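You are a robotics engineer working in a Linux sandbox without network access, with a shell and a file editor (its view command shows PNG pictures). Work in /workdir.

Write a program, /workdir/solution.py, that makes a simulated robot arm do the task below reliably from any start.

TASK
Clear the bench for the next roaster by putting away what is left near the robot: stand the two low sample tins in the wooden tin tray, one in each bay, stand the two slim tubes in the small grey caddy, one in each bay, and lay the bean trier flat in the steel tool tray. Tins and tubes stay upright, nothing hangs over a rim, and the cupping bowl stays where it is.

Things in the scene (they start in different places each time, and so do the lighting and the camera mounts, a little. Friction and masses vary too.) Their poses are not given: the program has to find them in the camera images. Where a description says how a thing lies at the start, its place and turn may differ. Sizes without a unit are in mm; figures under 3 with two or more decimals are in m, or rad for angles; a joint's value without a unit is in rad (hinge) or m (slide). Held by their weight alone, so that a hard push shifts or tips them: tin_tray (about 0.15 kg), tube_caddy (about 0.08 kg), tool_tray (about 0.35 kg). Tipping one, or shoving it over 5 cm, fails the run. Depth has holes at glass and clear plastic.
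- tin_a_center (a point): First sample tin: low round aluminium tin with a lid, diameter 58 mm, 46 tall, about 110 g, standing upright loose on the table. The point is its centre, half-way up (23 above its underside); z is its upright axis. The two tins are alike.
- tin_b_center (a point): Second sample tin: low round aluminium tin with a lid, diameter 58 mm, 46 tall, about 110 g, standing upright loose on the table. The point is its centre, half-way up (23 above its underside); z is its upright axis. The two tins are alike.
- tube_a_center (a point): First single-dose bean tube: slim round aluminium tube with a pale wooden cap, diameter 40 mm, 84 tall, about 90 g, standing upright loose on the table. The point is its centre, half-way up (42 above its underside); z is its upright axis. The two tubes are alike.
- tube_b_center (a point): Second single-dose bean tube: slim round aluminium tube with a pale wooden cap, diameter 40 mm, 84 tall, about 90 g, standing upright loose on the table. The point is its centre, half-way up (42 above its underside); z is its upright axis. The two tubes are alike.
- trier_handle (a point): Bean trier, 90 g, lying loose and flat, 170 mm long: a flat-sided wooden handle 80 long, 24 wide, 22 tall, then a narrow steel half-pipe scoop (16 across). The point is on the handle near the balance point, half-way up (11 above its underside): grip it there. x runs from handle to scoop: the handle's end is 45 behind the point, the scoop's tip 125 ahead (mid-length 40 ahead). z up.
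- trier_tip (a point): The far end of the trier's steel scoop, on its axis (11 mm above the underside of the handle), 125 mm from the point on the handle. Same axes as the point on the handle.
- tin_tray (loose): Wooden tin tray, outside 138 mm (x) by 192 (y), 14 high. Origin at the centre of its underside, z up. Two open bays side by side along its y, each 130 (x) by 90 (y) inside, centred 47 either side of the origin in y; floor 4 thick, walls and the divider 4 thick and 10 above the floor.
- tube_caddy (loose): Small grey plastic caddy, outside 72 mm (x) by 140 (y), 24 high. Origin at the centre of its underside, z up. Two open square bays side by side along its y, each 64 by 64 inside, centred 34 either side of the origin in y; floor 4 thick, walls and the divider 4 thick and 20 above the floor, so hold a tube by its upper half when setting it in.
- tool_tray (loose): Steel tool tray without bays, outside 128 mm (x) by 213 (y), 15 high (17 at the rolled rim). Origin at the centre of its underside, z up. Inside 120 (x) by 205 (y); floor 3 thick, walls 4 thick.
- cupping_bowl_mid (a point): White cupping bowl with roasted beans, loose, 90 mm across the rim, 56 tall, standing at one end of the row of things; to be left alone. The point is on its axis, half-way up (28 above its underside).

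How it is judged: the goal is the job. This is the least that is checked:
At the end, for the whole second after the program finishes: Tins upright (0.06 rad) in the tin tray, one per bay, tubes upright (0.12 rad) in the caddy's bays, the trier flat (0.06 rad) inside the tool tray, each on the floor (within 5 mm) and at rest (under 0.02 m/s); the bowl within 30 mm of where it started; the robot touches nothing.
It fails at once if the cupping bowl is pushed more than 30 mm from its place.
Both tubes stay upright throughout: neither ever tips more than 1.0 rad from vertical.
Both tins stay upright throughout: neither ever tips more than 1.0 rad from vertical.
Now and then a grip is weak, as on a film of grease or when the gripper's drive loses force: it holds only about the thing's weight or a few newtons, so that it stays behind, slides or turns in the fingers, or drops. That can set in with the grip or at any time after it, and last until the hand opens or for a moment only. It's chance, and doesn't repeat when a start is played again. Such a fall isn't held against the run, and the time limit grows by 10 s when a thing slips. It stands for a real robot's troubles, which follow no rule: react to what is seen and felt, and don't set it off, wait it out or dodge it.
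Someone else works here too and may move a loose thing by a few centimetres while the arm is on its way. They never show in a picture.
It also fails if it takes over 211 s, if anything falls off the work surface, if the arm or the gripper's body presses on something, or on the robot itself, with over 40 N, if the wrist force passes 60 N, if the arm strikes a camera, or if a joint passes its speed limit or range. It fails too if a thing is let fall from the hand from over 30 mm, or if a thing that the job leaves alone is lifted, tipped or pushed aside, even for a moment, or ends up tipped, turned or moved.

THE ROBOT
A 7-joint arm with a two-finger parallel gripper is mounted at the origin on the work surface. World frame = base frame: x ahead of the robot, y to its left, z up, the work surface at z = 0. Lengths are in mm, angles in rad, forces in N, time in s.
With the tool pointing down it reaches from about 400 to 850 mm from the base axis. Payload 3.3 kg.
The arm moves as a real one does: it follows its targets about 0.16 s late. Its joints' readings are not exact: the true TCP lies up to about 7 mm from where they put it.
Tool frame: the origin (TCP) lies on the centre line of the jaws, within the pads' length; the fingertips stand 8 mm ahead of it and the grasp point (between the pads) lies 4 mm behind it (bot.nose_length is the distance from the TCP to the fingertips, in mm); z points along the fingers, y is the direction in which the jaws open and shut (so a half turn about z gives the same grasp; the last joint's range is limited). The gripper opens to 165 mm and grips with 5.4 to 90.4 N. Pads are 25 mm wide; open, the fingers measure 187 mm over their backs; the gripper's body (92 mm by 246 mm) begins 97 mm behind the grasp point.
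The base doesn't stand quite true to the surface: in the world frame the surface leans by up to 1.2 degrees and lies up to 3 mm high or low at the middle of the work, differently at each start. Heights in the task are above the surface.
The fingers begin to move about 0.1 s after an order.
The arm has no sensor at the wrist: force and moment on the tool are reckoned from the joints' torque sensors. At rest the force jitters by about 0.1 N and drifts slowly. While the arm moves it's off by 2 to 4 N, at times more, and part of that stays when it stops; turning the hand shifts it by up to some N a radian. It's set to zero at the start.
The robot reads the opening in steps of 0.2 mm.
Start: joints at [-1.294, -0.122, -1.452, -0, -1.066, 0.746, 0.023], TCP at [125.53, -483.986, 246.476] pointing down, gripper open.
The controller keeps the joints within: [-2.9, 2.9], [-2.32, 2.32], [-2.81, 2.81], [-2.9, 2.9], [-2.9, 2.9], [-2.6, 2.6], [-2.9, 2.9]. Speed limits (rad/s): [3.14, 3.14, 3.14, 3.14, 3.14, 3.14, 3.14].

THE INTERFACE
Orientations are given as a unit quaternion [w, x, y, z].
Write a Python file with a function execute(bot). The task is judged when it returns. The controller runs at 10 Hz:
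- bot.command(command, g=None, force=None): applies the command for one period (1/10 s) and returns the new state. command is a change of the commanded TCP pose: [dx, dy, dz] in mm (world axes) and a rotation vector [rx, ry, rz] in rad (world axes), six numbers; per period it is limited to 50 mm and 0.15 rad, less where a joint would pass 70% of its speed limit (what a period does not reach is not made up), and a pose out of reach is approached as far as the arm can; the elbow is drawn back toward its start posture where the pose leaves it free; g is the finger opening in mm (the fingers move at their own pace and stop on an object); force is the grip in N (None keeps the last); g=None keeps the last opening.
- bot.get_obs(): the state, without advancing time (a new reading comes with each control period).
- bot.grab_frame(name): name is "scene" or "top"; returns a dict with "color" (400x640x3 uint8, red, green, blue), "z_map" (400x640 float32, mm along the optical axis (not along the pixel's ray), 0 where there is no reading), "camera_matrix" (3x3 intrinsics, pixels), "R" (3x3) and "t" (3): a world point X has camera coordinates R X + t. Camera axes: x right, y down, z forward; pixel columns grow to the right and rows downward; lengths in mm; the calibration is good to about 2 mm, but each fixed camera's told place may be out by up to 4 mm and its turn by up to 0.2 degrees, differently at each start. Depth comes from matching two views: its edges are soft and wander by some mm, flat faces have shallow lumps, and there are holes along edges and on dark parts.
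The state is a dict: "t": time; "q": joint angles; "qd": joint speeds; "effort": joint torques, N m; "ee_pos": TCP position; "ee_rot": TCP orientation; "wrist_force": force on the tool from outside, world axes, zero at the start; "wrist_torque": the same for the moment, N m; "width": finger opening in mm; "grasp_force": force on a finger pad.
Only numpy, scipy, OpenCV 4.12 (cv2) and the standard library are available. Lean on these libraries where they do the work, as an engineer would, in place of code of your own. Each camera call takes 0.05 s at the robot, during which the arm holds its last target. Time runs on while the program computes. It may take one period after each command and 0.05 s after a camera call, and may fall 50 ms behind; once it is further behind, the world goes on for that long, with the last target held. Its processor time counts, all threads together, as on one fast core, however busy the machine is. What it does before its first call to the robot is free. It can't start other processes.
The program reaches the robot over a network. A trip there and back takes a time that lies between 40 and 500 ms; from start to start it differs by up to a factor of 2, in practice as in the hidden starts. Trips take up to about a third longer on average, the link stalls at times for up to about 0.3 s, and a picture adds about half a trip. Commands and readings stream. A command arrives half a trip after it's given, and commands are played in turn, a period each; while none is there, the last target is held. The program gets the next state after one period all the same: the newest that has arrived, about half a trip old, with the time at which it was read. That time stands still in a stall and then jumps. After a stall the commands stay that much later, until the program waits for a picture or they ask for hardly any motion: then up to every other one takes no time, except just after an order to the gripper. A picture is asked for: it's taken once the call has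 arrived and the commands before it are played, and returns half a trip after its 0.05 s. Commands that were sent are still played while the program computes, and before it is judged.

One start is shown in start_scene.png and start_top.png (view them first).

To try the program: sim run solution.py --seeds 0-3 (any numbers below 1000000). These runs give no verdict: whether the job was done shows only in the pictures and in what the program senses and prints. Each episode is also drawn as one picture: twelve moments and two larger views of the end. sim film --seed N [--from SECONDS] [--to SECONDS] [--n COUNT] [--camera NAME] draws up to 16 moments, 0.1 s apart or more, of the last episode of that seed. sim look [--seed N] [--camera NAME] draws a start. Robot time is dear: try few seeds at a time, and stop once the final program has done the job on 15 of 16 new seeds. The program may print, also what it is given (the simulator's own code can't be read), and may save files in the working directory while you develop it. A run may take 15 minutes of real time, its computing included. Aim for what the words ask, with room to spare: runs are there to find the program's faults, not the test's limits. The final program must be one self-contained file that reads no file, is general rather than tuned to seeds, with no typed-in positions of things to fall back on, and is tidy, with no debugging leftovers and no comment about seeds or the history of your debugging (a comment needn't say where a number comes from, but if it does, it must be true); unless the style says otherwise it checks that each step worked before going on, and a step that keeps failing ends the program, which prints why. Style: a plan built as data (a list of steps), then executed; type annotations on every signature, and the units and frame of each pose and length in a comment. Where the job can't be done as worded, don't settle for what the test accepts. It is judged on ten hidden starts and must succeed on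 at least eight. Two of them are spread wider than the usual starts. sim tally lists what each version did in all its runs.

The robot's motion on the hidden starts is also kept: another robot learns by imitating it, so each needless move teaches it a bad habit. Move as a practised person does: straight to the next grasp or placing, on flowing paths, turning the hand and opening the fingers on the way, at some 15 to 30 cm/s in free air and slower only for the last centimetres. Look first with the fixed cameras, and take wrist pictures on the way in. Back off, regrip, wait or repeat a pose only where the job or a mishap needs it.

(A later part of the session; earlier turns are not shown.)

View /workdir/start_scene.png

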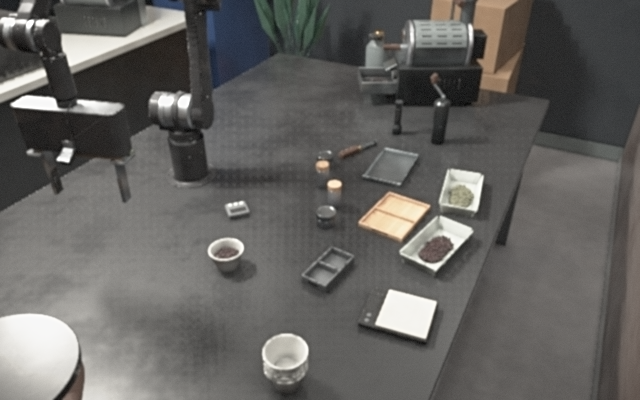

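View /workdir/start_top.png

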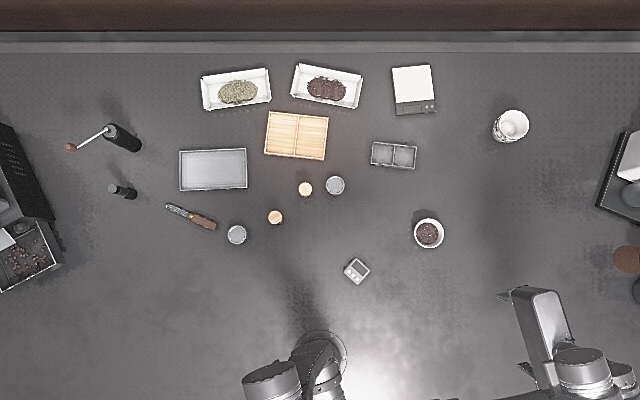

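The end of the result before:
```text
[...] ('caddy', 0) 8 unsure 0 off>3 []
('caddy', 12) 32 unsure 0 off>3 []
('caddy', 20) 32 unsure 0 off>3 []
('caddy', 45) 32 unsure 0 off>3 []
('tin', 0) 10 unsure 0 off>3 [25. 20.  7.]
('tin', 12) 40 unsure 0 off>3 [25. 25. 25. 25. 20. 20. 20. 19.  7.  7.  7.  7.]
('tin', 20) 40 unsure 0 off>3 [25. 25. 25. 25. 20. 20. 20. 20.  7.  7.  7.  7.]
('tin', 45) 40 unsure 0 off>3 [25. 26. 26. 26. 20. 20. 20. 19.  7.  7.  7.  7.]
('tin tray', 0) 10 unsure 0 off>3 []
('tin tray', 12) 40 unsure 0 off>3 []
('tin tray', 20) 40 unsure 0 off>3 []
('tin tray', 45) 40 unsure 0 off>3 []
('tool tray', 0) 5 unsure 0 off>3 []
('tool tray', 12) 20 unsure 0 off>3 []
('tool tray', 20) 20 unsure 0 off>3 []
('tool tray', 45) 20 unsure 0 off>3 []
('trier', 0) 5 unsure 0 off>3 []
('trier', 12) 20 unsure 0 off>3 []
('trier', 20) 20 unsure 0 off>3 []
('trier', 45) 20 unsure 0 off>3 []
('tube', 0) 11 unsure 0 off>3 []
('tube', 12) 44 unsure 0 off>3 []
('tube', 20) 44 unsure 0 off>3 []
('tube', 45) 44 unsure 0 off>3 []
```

```bash
cd /workdir; md5sum solution.py; time sim run solution.py --seeds 200-203
```

```text
6949f05d8d96f1af7c0e4bbf0f2811cf  solution.py
seed 200: ran (62.44 s, 0.38 s of it while the program computed)
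  peaks (forces smoothed over 0.04 s; joint_speed as a share of its limit): {'wrist_N': 6.58, 'joint_speed': 0.5}
  printed:
    Done: every item was seen in its bay. Least gaps to the walls, in mm: tube 9, tube 9, tin 15, tin 12, trier 16.
seed 201: ran (59.87 s, 0.45 s of it while the program computed)
  peaks (forces smoothed over 0.04 s; joint_speed as a share of its limit): {'wrist_N': 9.13, 'joint_speed': 0.33}
  printed:
    Done: every item was seen in its bay. Least gaps to the walls, in mm: tube 11, tube 11, tin 16, tin 11, trier 15.
seed 202: ran (59.52 s, 0.42 s of it while the program computed)
  peaks (forces smoothed over 0.04 s; joint_speed as a share of its limit): {'wrist_N': 6.38, 'joint_speed': 0.3}
  printed:
    Done: every item was seen in its bay. Least gaps to the walls, in mm: tube 12, tube 12, tin 11, tin 16, trier 15.
seed 203: ran (66.09 s, 0.37 s of it while the program computed)
  peaks (forces smoothed over 0.04 s; joint_speed as a share of its limit): {'wrist_N': 20.44, 'joint_speed': 0.35}; upsets: ['tin_a was moved 23 mm at 4.4 s']
  printed:
    The tin has been moved by 23 mm.
    Done: every item was seen in its bay. Least gaps to the walls, in mm: tube 10, tube 9, tin 7, tin 15, trier 14.
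seed 200 drawn, picture: /workdir/pics/film_48_200.png
seed 201 drawn, picture: /workdir/pics/film_48_201.png
seed 202 drawn, picture: /workdir/pics/film_48_202.png
seed 203 drawn, picture: /workdir/pics/film_48_203.png
4 run

real	3m2.892s
user	0m0.062s
sys	0m0.020s
```

View /workdir/pics/film_48_203.png

```bash
cd /workdir; sim run solution.py --seeds 204-207 | grep -v drawn
```

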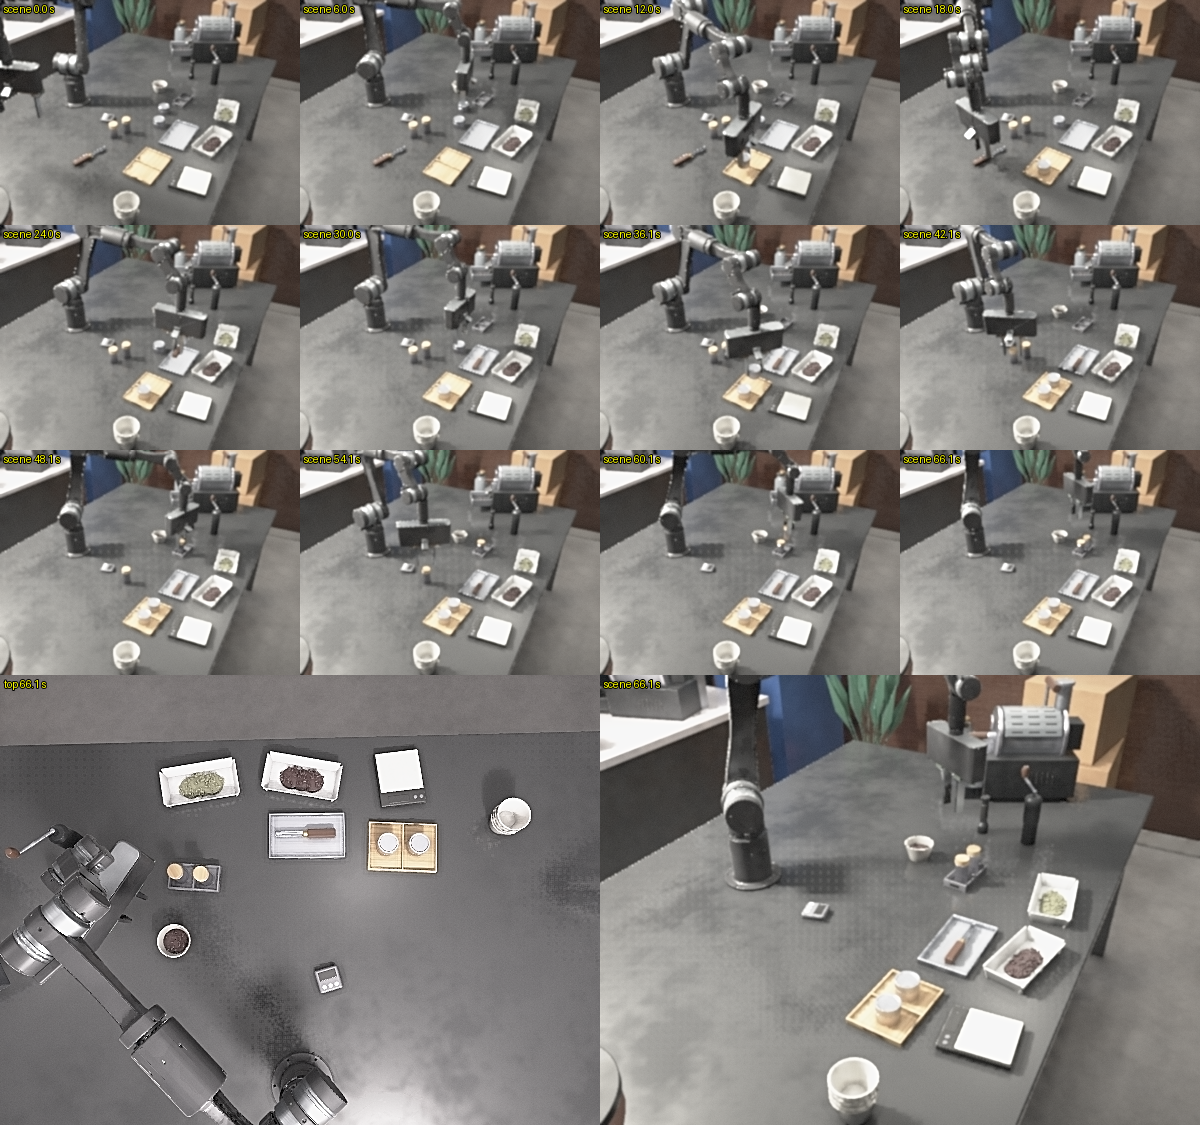

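```text
seed 204: ran (55.09 s, 0.37 s of it while the program computed)
  peaks (forces smoothed over 0.04 s; joint_speed as a share of its limit): {'wrist_N': 16.47, 'joint_speed': 0.32}
  printed:
    Done: every item was seen in its bay. Least gaps to the walls, in mm: tube 11, tube 11, tin 14, tin 13, trier 14.
seed 205: ran (56.88 s, 0.27 s of it while the program computed)
  peaks (forces smoothed over 0.04 s; joint_speed as a share of its limit): {'wrist_N': 14.09, 'joint_speed': 0.32}; upsets: ['tin_a was moved 21 mm at 3.1 s']
  printed:
    The tin has been moved by 21 mm.
    Done: every item was seen in its bay. Least gaps to the walls, in mm: tube 12, tube 10, tin 14, tin 8, trier 17.
seed 206: ran (58.35 s, 0.4 s of it while the program computed)
  peaks (forces smoothed over 0.04 s; joint_speed as a share of its limit): {'wrist_N': 9.31, 'joint_speed': 0.31}; upsets: ['tin_a was moved 22 mm at 3.6 s']
  printed:
    The tin can't be made out from the side; looking from above.
    Done: every item was seen in its bay. Least gaps to the walls, in mm: tube 10, tube 11, tin 15, tin 14, trier 17.
seed 207: ran (59.31 s, 0.6 s of it while the program computed)
  peaks (forces smoothed over 0.04 s; joint_speed as a share of its limit): {'wrist_N': 9.99, 'joint_speed': 0.47}; upsets: ['tin_a was moved 16 mm at 4.0 s']
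  printed:
    The tin has been moved by 17 mm.
    Done: every item was seen in its bay. Least gaps to the walls, in mm: tube 11, tube 10, tin 15, tin 11, trier 15.
4 run
```

```bash
cd /workdir; sim run solution.py --seeds 208-211 | grep -v drawn;  sim run solution.py --seeds 212-215 | grep -v drawn; python3 - <<'E'
import cv2,glob,numpy as np
o=[]
for s in range(200,216):
    i=cv2.imread(sorted(glob.glob(f'/workdir/pics/film_*_{s}.png'))[-1])[675:]
    i=np.hstack([i[60:330,110:520],i[130:400,800:1100]]);cv2.putText(i,str(s),(3,20),0,.7,(0,255,255),2);o.append(i)
o+=[o[0]*0]*2
cv2.imwrite('/workdir/pics/a.png',np.vstack([np.hstack(o[i:i+3]) for i in range(0,18,3)]))
E
sim tally | tail -4
```

View /workdir/pics/a.png

```text
seed 208: ran (55.0 s, 0.42 s of it while the program computed)
  peaks (forces smoothed over 0.04 s; joint_speed as a share of its limit): {'wrist_N': 34.01, 'joint_speed': 0.38}
  printed:
    Done: every item was seen in its bay. Least gaps to the walls, in mm: tube 11, tube 12, tin 14, tin 16, trier 16.
seed 209: ran (55.31 s, 0.47 s of it while the program computed)
  peaks (forces smoothed over 0.04 s; joint_speed as a share of its limit): {'wrist_N': 17.78, 'joint_speed': 0.36}
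  printed:
    Done: every item was seen in its bay. Least gaps to the walls, in mm: tube 11, tube 11, tin 16, tin 15, trier 14.
seed 210: ran (63.86 s, 0.42 s of it while the program computed)
  peaks (forces smoothed over 0.04 s; joint_speed as a share of its limit): {'wrist_N': 13.12, 'joint_speed': 0.47}; upsets: ['tin_a was moved 23 mm at 4.4 s']
  printed:
    The tin has been moved by 20 mm.
    Done: every item was seen in its bay. Least gaps to the walls, in mm: tube 11, tube 10, tin 15, tin 14, trier 15.
seed 211: ran (61.68 s, 0.4 s of it while the program computed)
  peaks (forces smoothed over 0.04 s; joint_speed as a share of its limit): {'wrist_N': 9.15, 'joint_speed': 0.35}; upsets: ['tin_a was moved 22 mm at 4.2 s']
  printed:
    The tin has been moved by 23 mm.
    The grip on the tin is weak; gripping again.
    Done: every item was seen in its bay. Least gaps to the walls, in mm: tube 11, tube 6, tin 16, tin 13, trier 17.
4 run
seed 212: ran (68.09 s, 0.43 s of it while the program computed)
  peaks (forces smoothed over 0.04 s; joint_speed as a share of its limit): {'wrist_N': 19.65, 'joint_speed': 0.22}
  printed:
    The grip on the tube is weak; gripping again.
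    Done: every item was seen in its bay. Least gaps to the walls, in mm: tube 9, tube 11, tin 15, tin 13, trier 17.
seed 213: ran (61.86 s, 0.5 s of it while the program computed)
  peaks (forces smoothed over 0.04 s; joint_speed as a share of its limit): {'wrist_N': 9.04, 'joint_speed': 0.41}
  printed:
    The grip on the tube is weak; gripping again.
    Done: every item was seen in its bay. Least gaps to the walls, in mm: tube 10, tube 11, tin 7, tin 9, trier 17.
seed 214: ran (56.77 s, 0.47 s of it while the program computed)
  peaks (forces smoothed over 0.04 s; joint_speed as a share of its limit): {'wrist_N': 13.08, 'joint_speed': 0.33}; upsets: ['tin_a was moved 24 mm at 3.7 s']
  printed:
    The tin has been moved by 25 mm.
    The tool tray has been moved by 5 mm.
    Done: every item was seen in its bay. Least gaps to the walls, in mm: tube 12, tube 11, tin 15, tin 13, trier 14.
seed 215: ran (63.97 s, 0.4 s of it while the program computed)
  peaks (forces smoothed over 0.04 s; joint_speed as a share of its limit): {'wrist_N': 7.12, 'joint_speed': 0.43}; upsets: ['tin_a was moved 25 mm at 3.5 s']
  printed:
    The tin has been moved by 24 mm.
    Done: every item was seen in its bay. Least gaps to the walls, in mm: tube 10, tube 11, tin 14, tin 9, trier 14.
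4 run
version 7, dev/w.py: 2 runs, on seeds 4-5; peak wrist force 29 N, highest fall 91 mm, largest shift of a thing to be left alone 0 mm
version 8, dev/w.py: 1 runs, on seeds 5; peak wrist force 10 N, highest fall 39 mm, largest shift of a thing to be left alone 0 mm
version 9, dev/cap.py: 10 runs, on seeds 105,113,115,117,122-124,132,143,147; peak wrist force 0 N, highest fall 0 mm, largest shift of a thing to be left alone 0 mm
version 10, solution.py as it stands: 16 runs, on seeds 200-215; peak wrist force 34 N, highest fall 0 mm, largest shift of a thing to be left alone 0 mm
```

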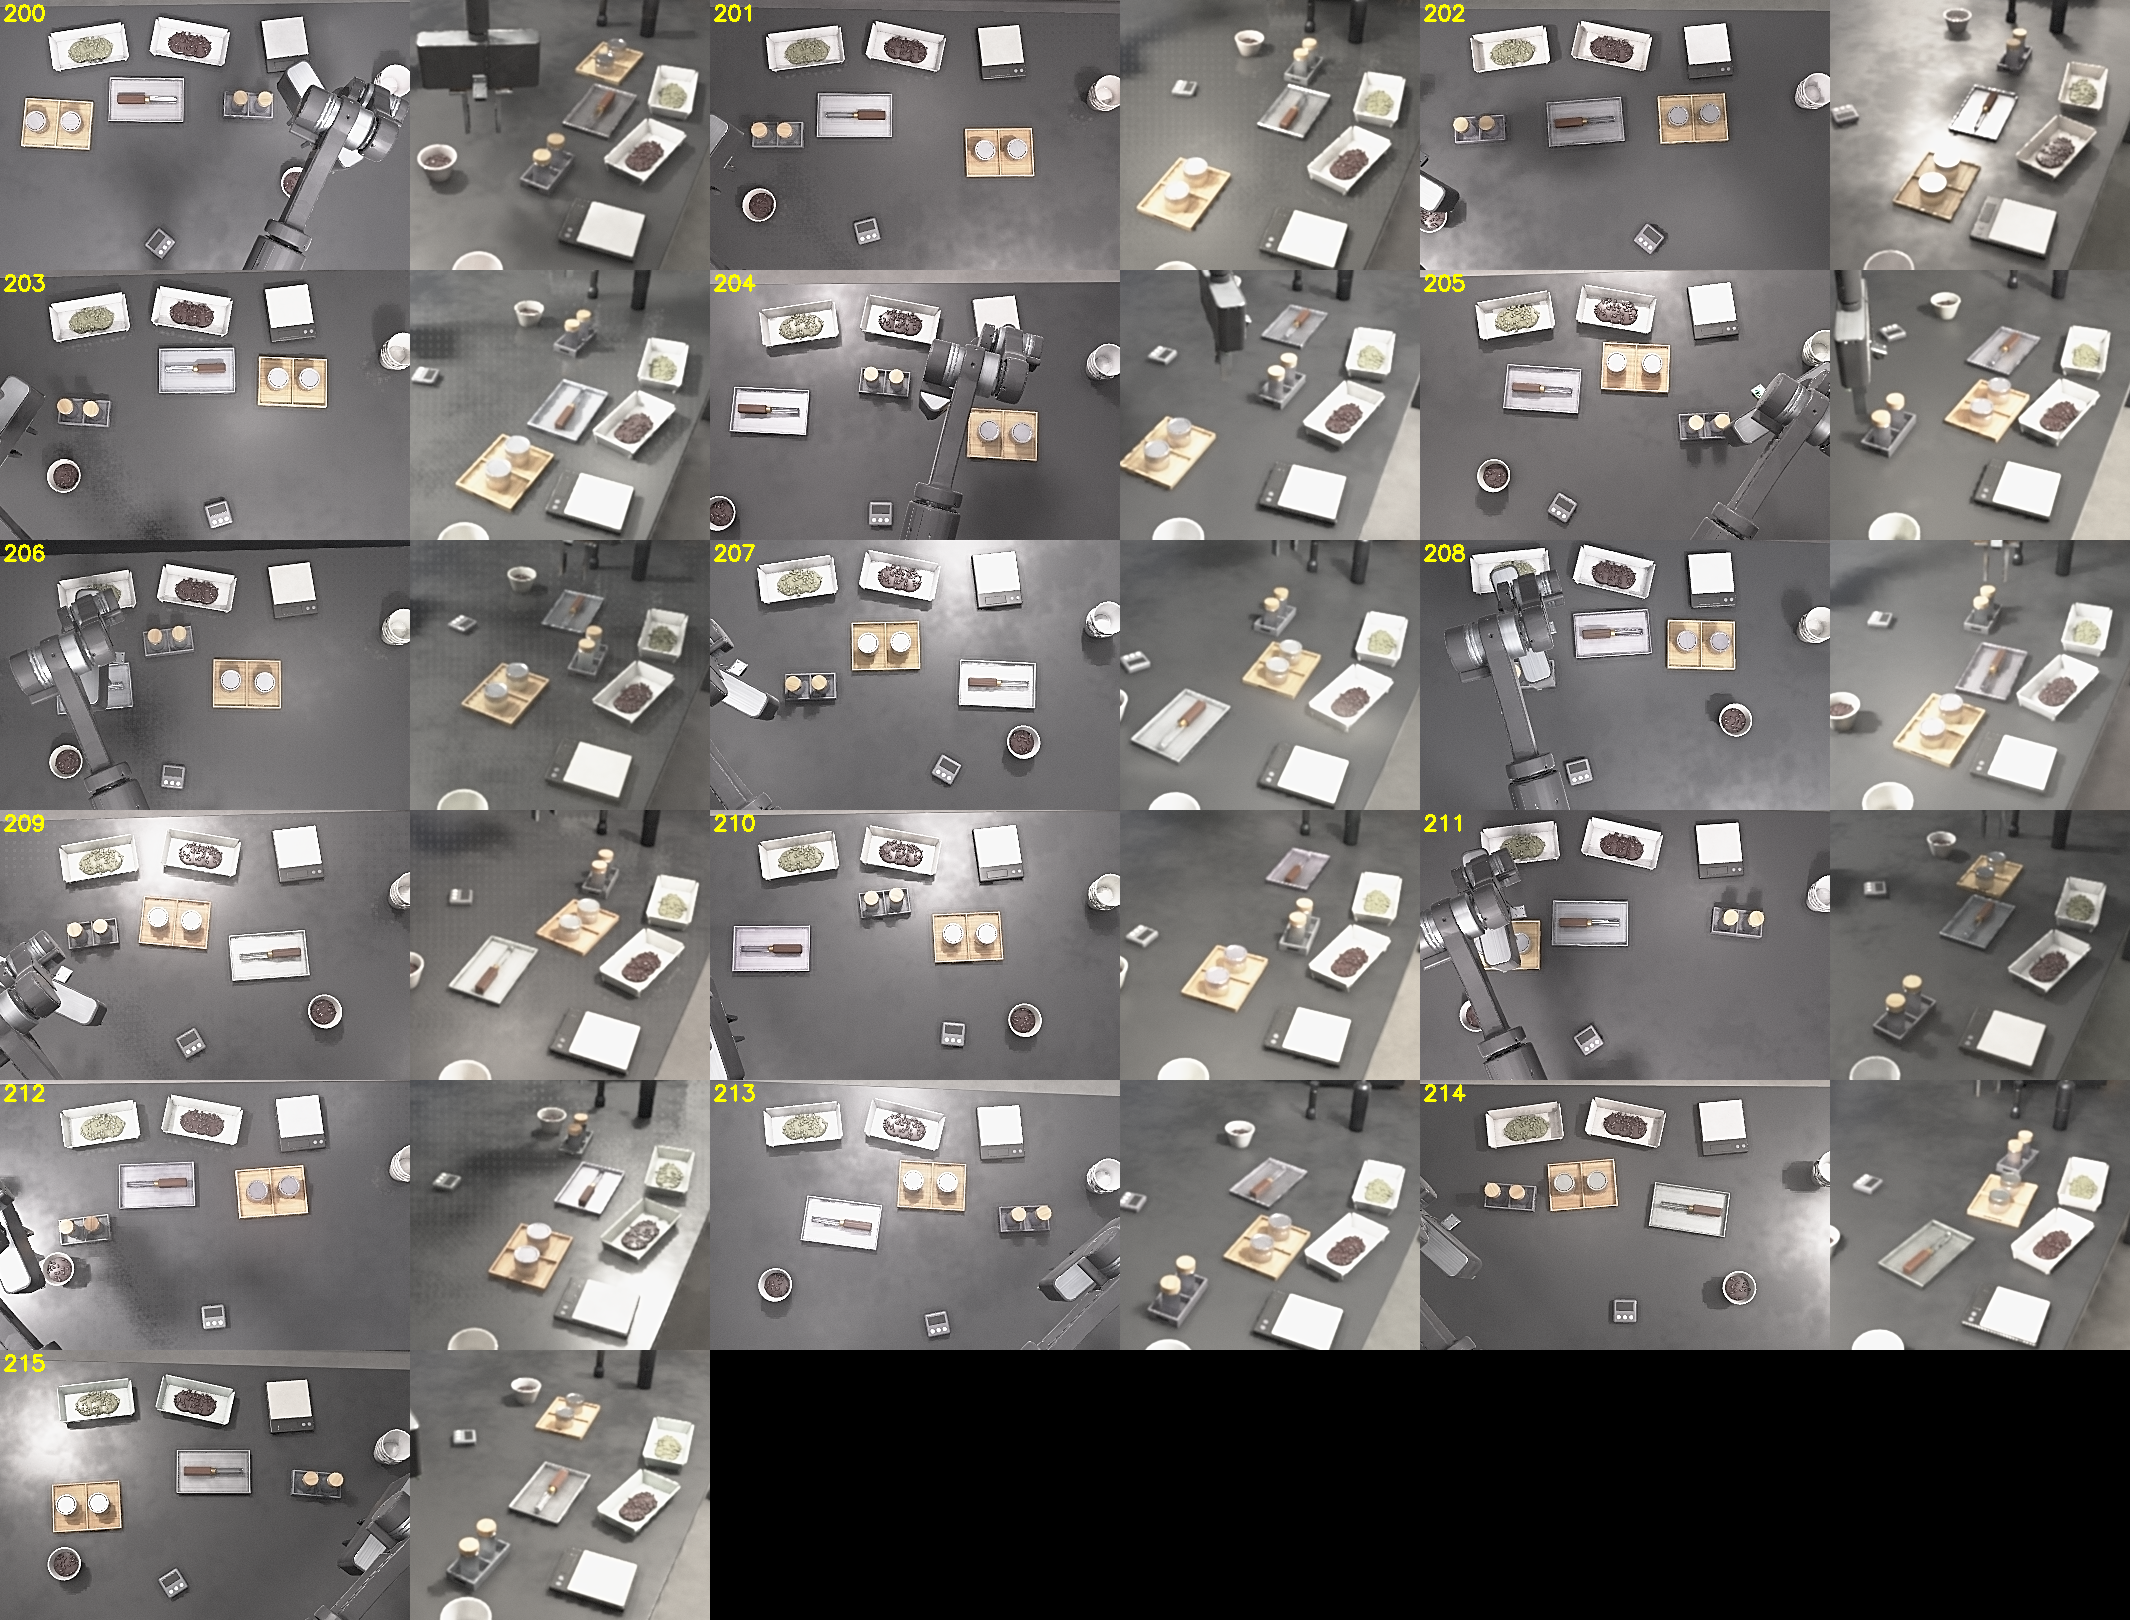

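```bash
cd /workdir; a=$(sim film --seed 214 --from 0 --to 56.7 --n 2 --camera top | awk '{print $2}'); b=$(sim film --seed 208 --from 5 --to 54 --n 16 --camera scene| awk '{print $2}'); cp $b pics/b.png; python3 - $a <<'E'
import cv2,sys,numpy as np
i=cv2.imread(sys.argv[1]);print(i.shape);cv2.imwrite('/workdir/pics/a.png',cv2.resize(i,None,fx=1.5,fy=1.5))
E
md5sum solution.py; grep -n -i -E "seed|debug|todo|open\(" solution.py; python3 - <<'E'
import ast
t=ast.parse(open('/workdir/solution.py').read())
print([f.name for f in ast.walk(t) if isinstance(f,ast.FunctionDef) and (f.returns is None or any(a.annotation is None and a.arg!='self' for a in f.args.args))])
E
```

View /workdir/pics/a.png

View /workdir/pics/b.png

```text
(450, 1200, 3)
6949f05d8d96f1af7c0e4bbf0f2811cf  solution.py
[]
```

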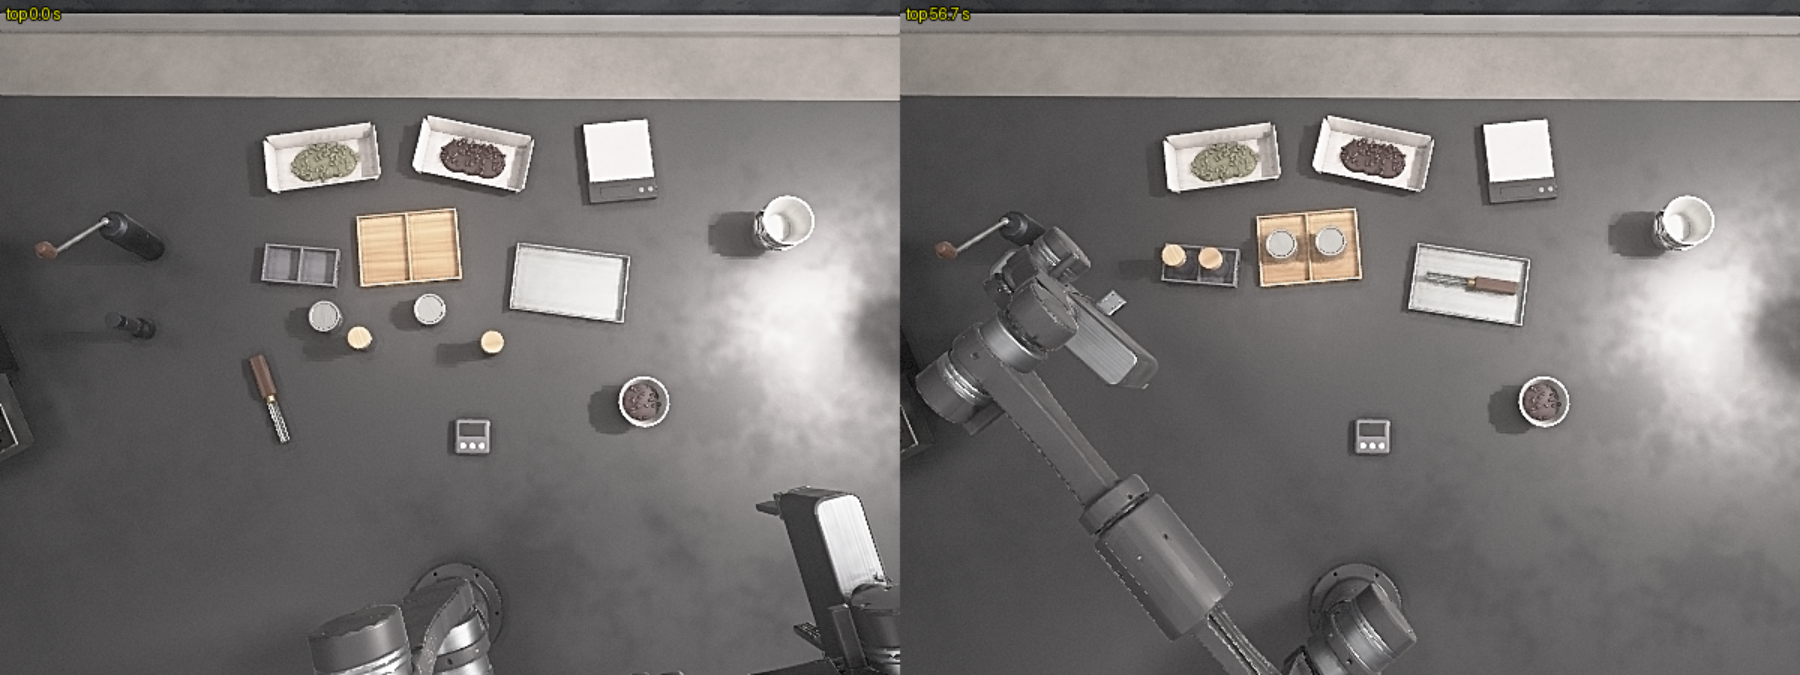

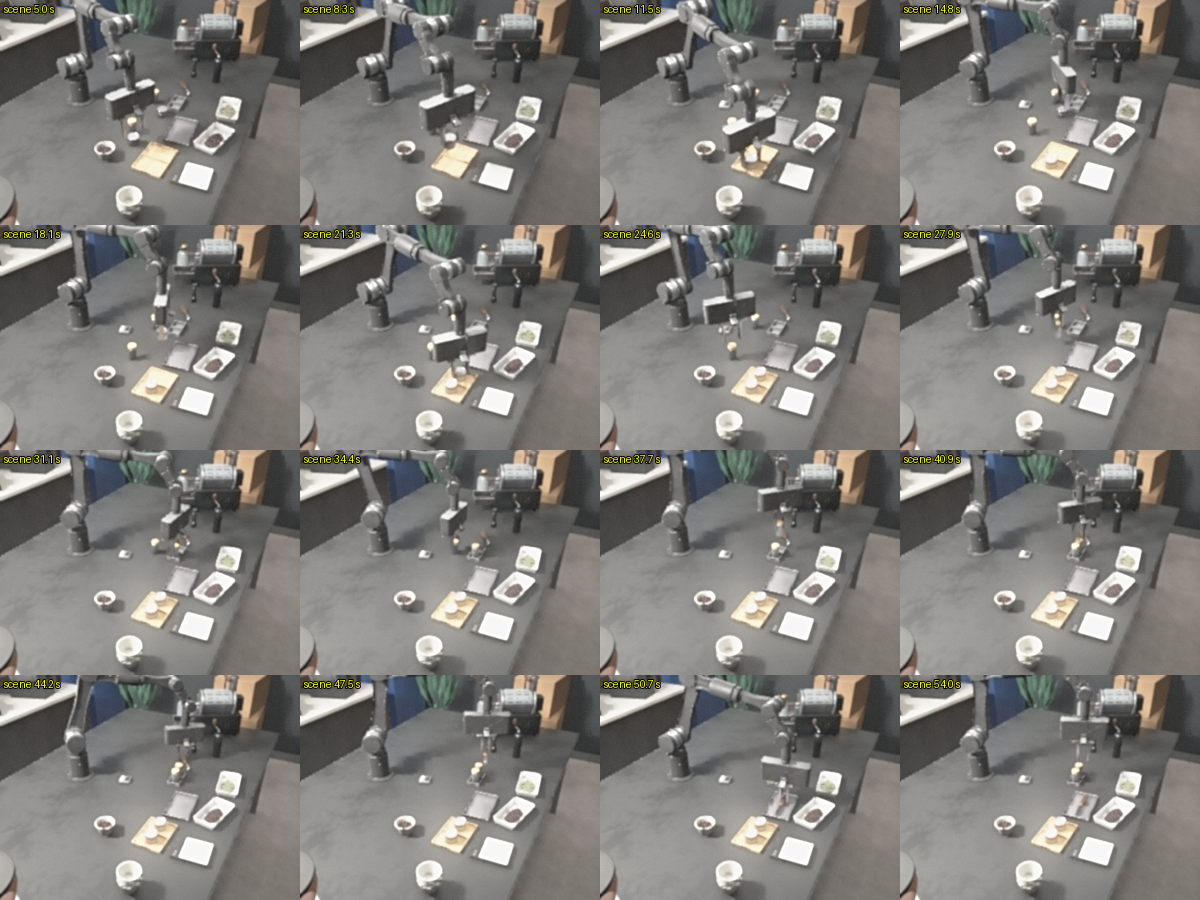

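```bash
cd /workdir; i=0; for r in "0 2" "4 8" "14 20" "26 32" "38 44" "50 56"; do set -- $r; a=$(sim film --seed 214 --from $1 --to $2 --n 2 --camera top | awk '{print $2}'); cp $a pics/k$i.png; i=$((i+1)); done; python3 - <<'E'
import cv2,numpy as np
o=[]
for k in range(6):
    i=cv2.imread(f'/workdir/pics/k{k}.png')
    for x in (0,600):
        c=cv2.resize(i[130:270,x+230:x+450],None,fx=2.5,fy=2.5,interpolation=cv2.INTER_CUBIC);c[:14,:70]=i[:14,x:x+70]
        cv2.polylines(c,[np.int32([[(u/1.5-230)*2.5,(v/1.5-130)*2.5] for u,v in ((515,243),(630,255),(624,322),(510,309))])],True,(0,0,255));o.append(c)
cv2.imwrite('/workdir/pics/a.png',np.vstack([np.hstack(o[i:i+3]) for i in range(0,12,3)]))
E
```

View /workdir/pics/a.png

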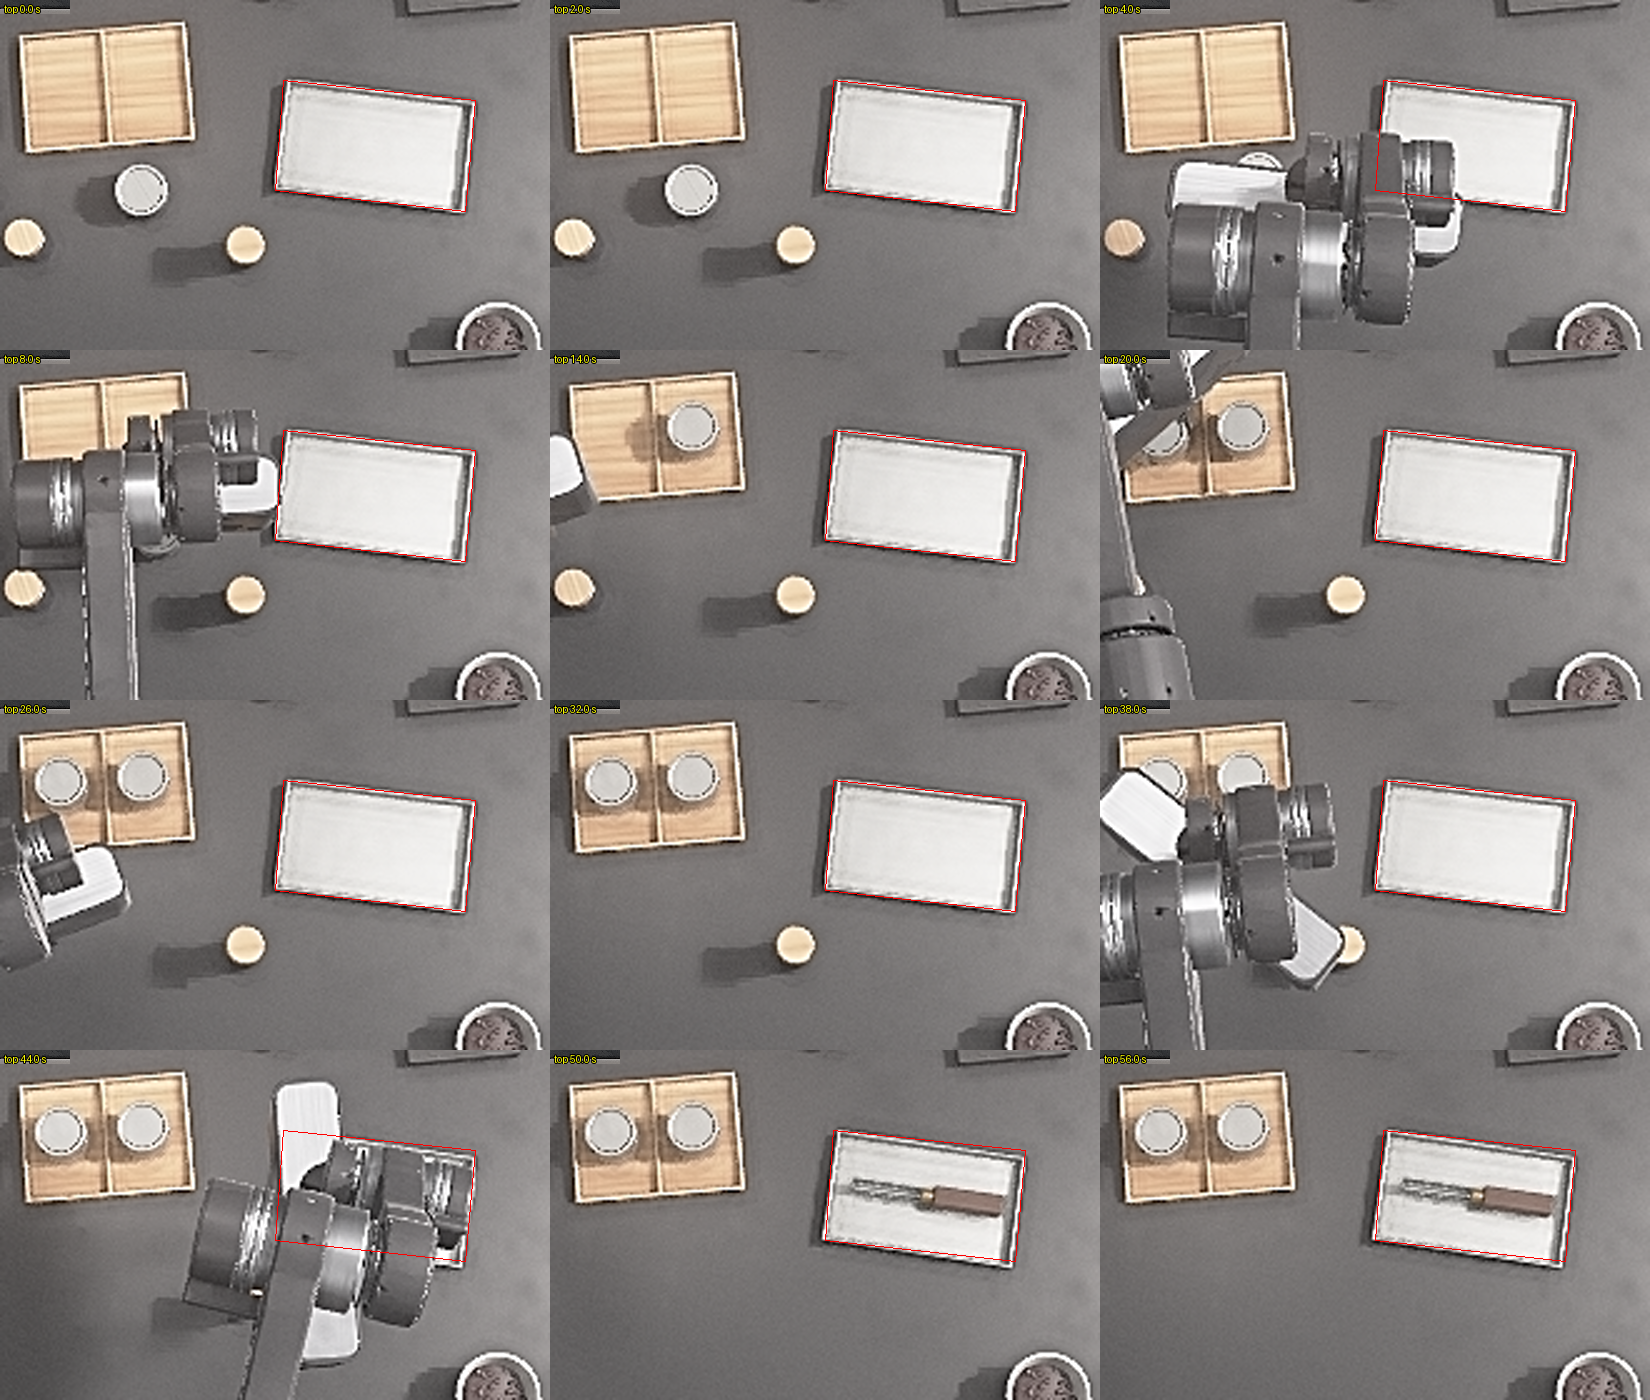

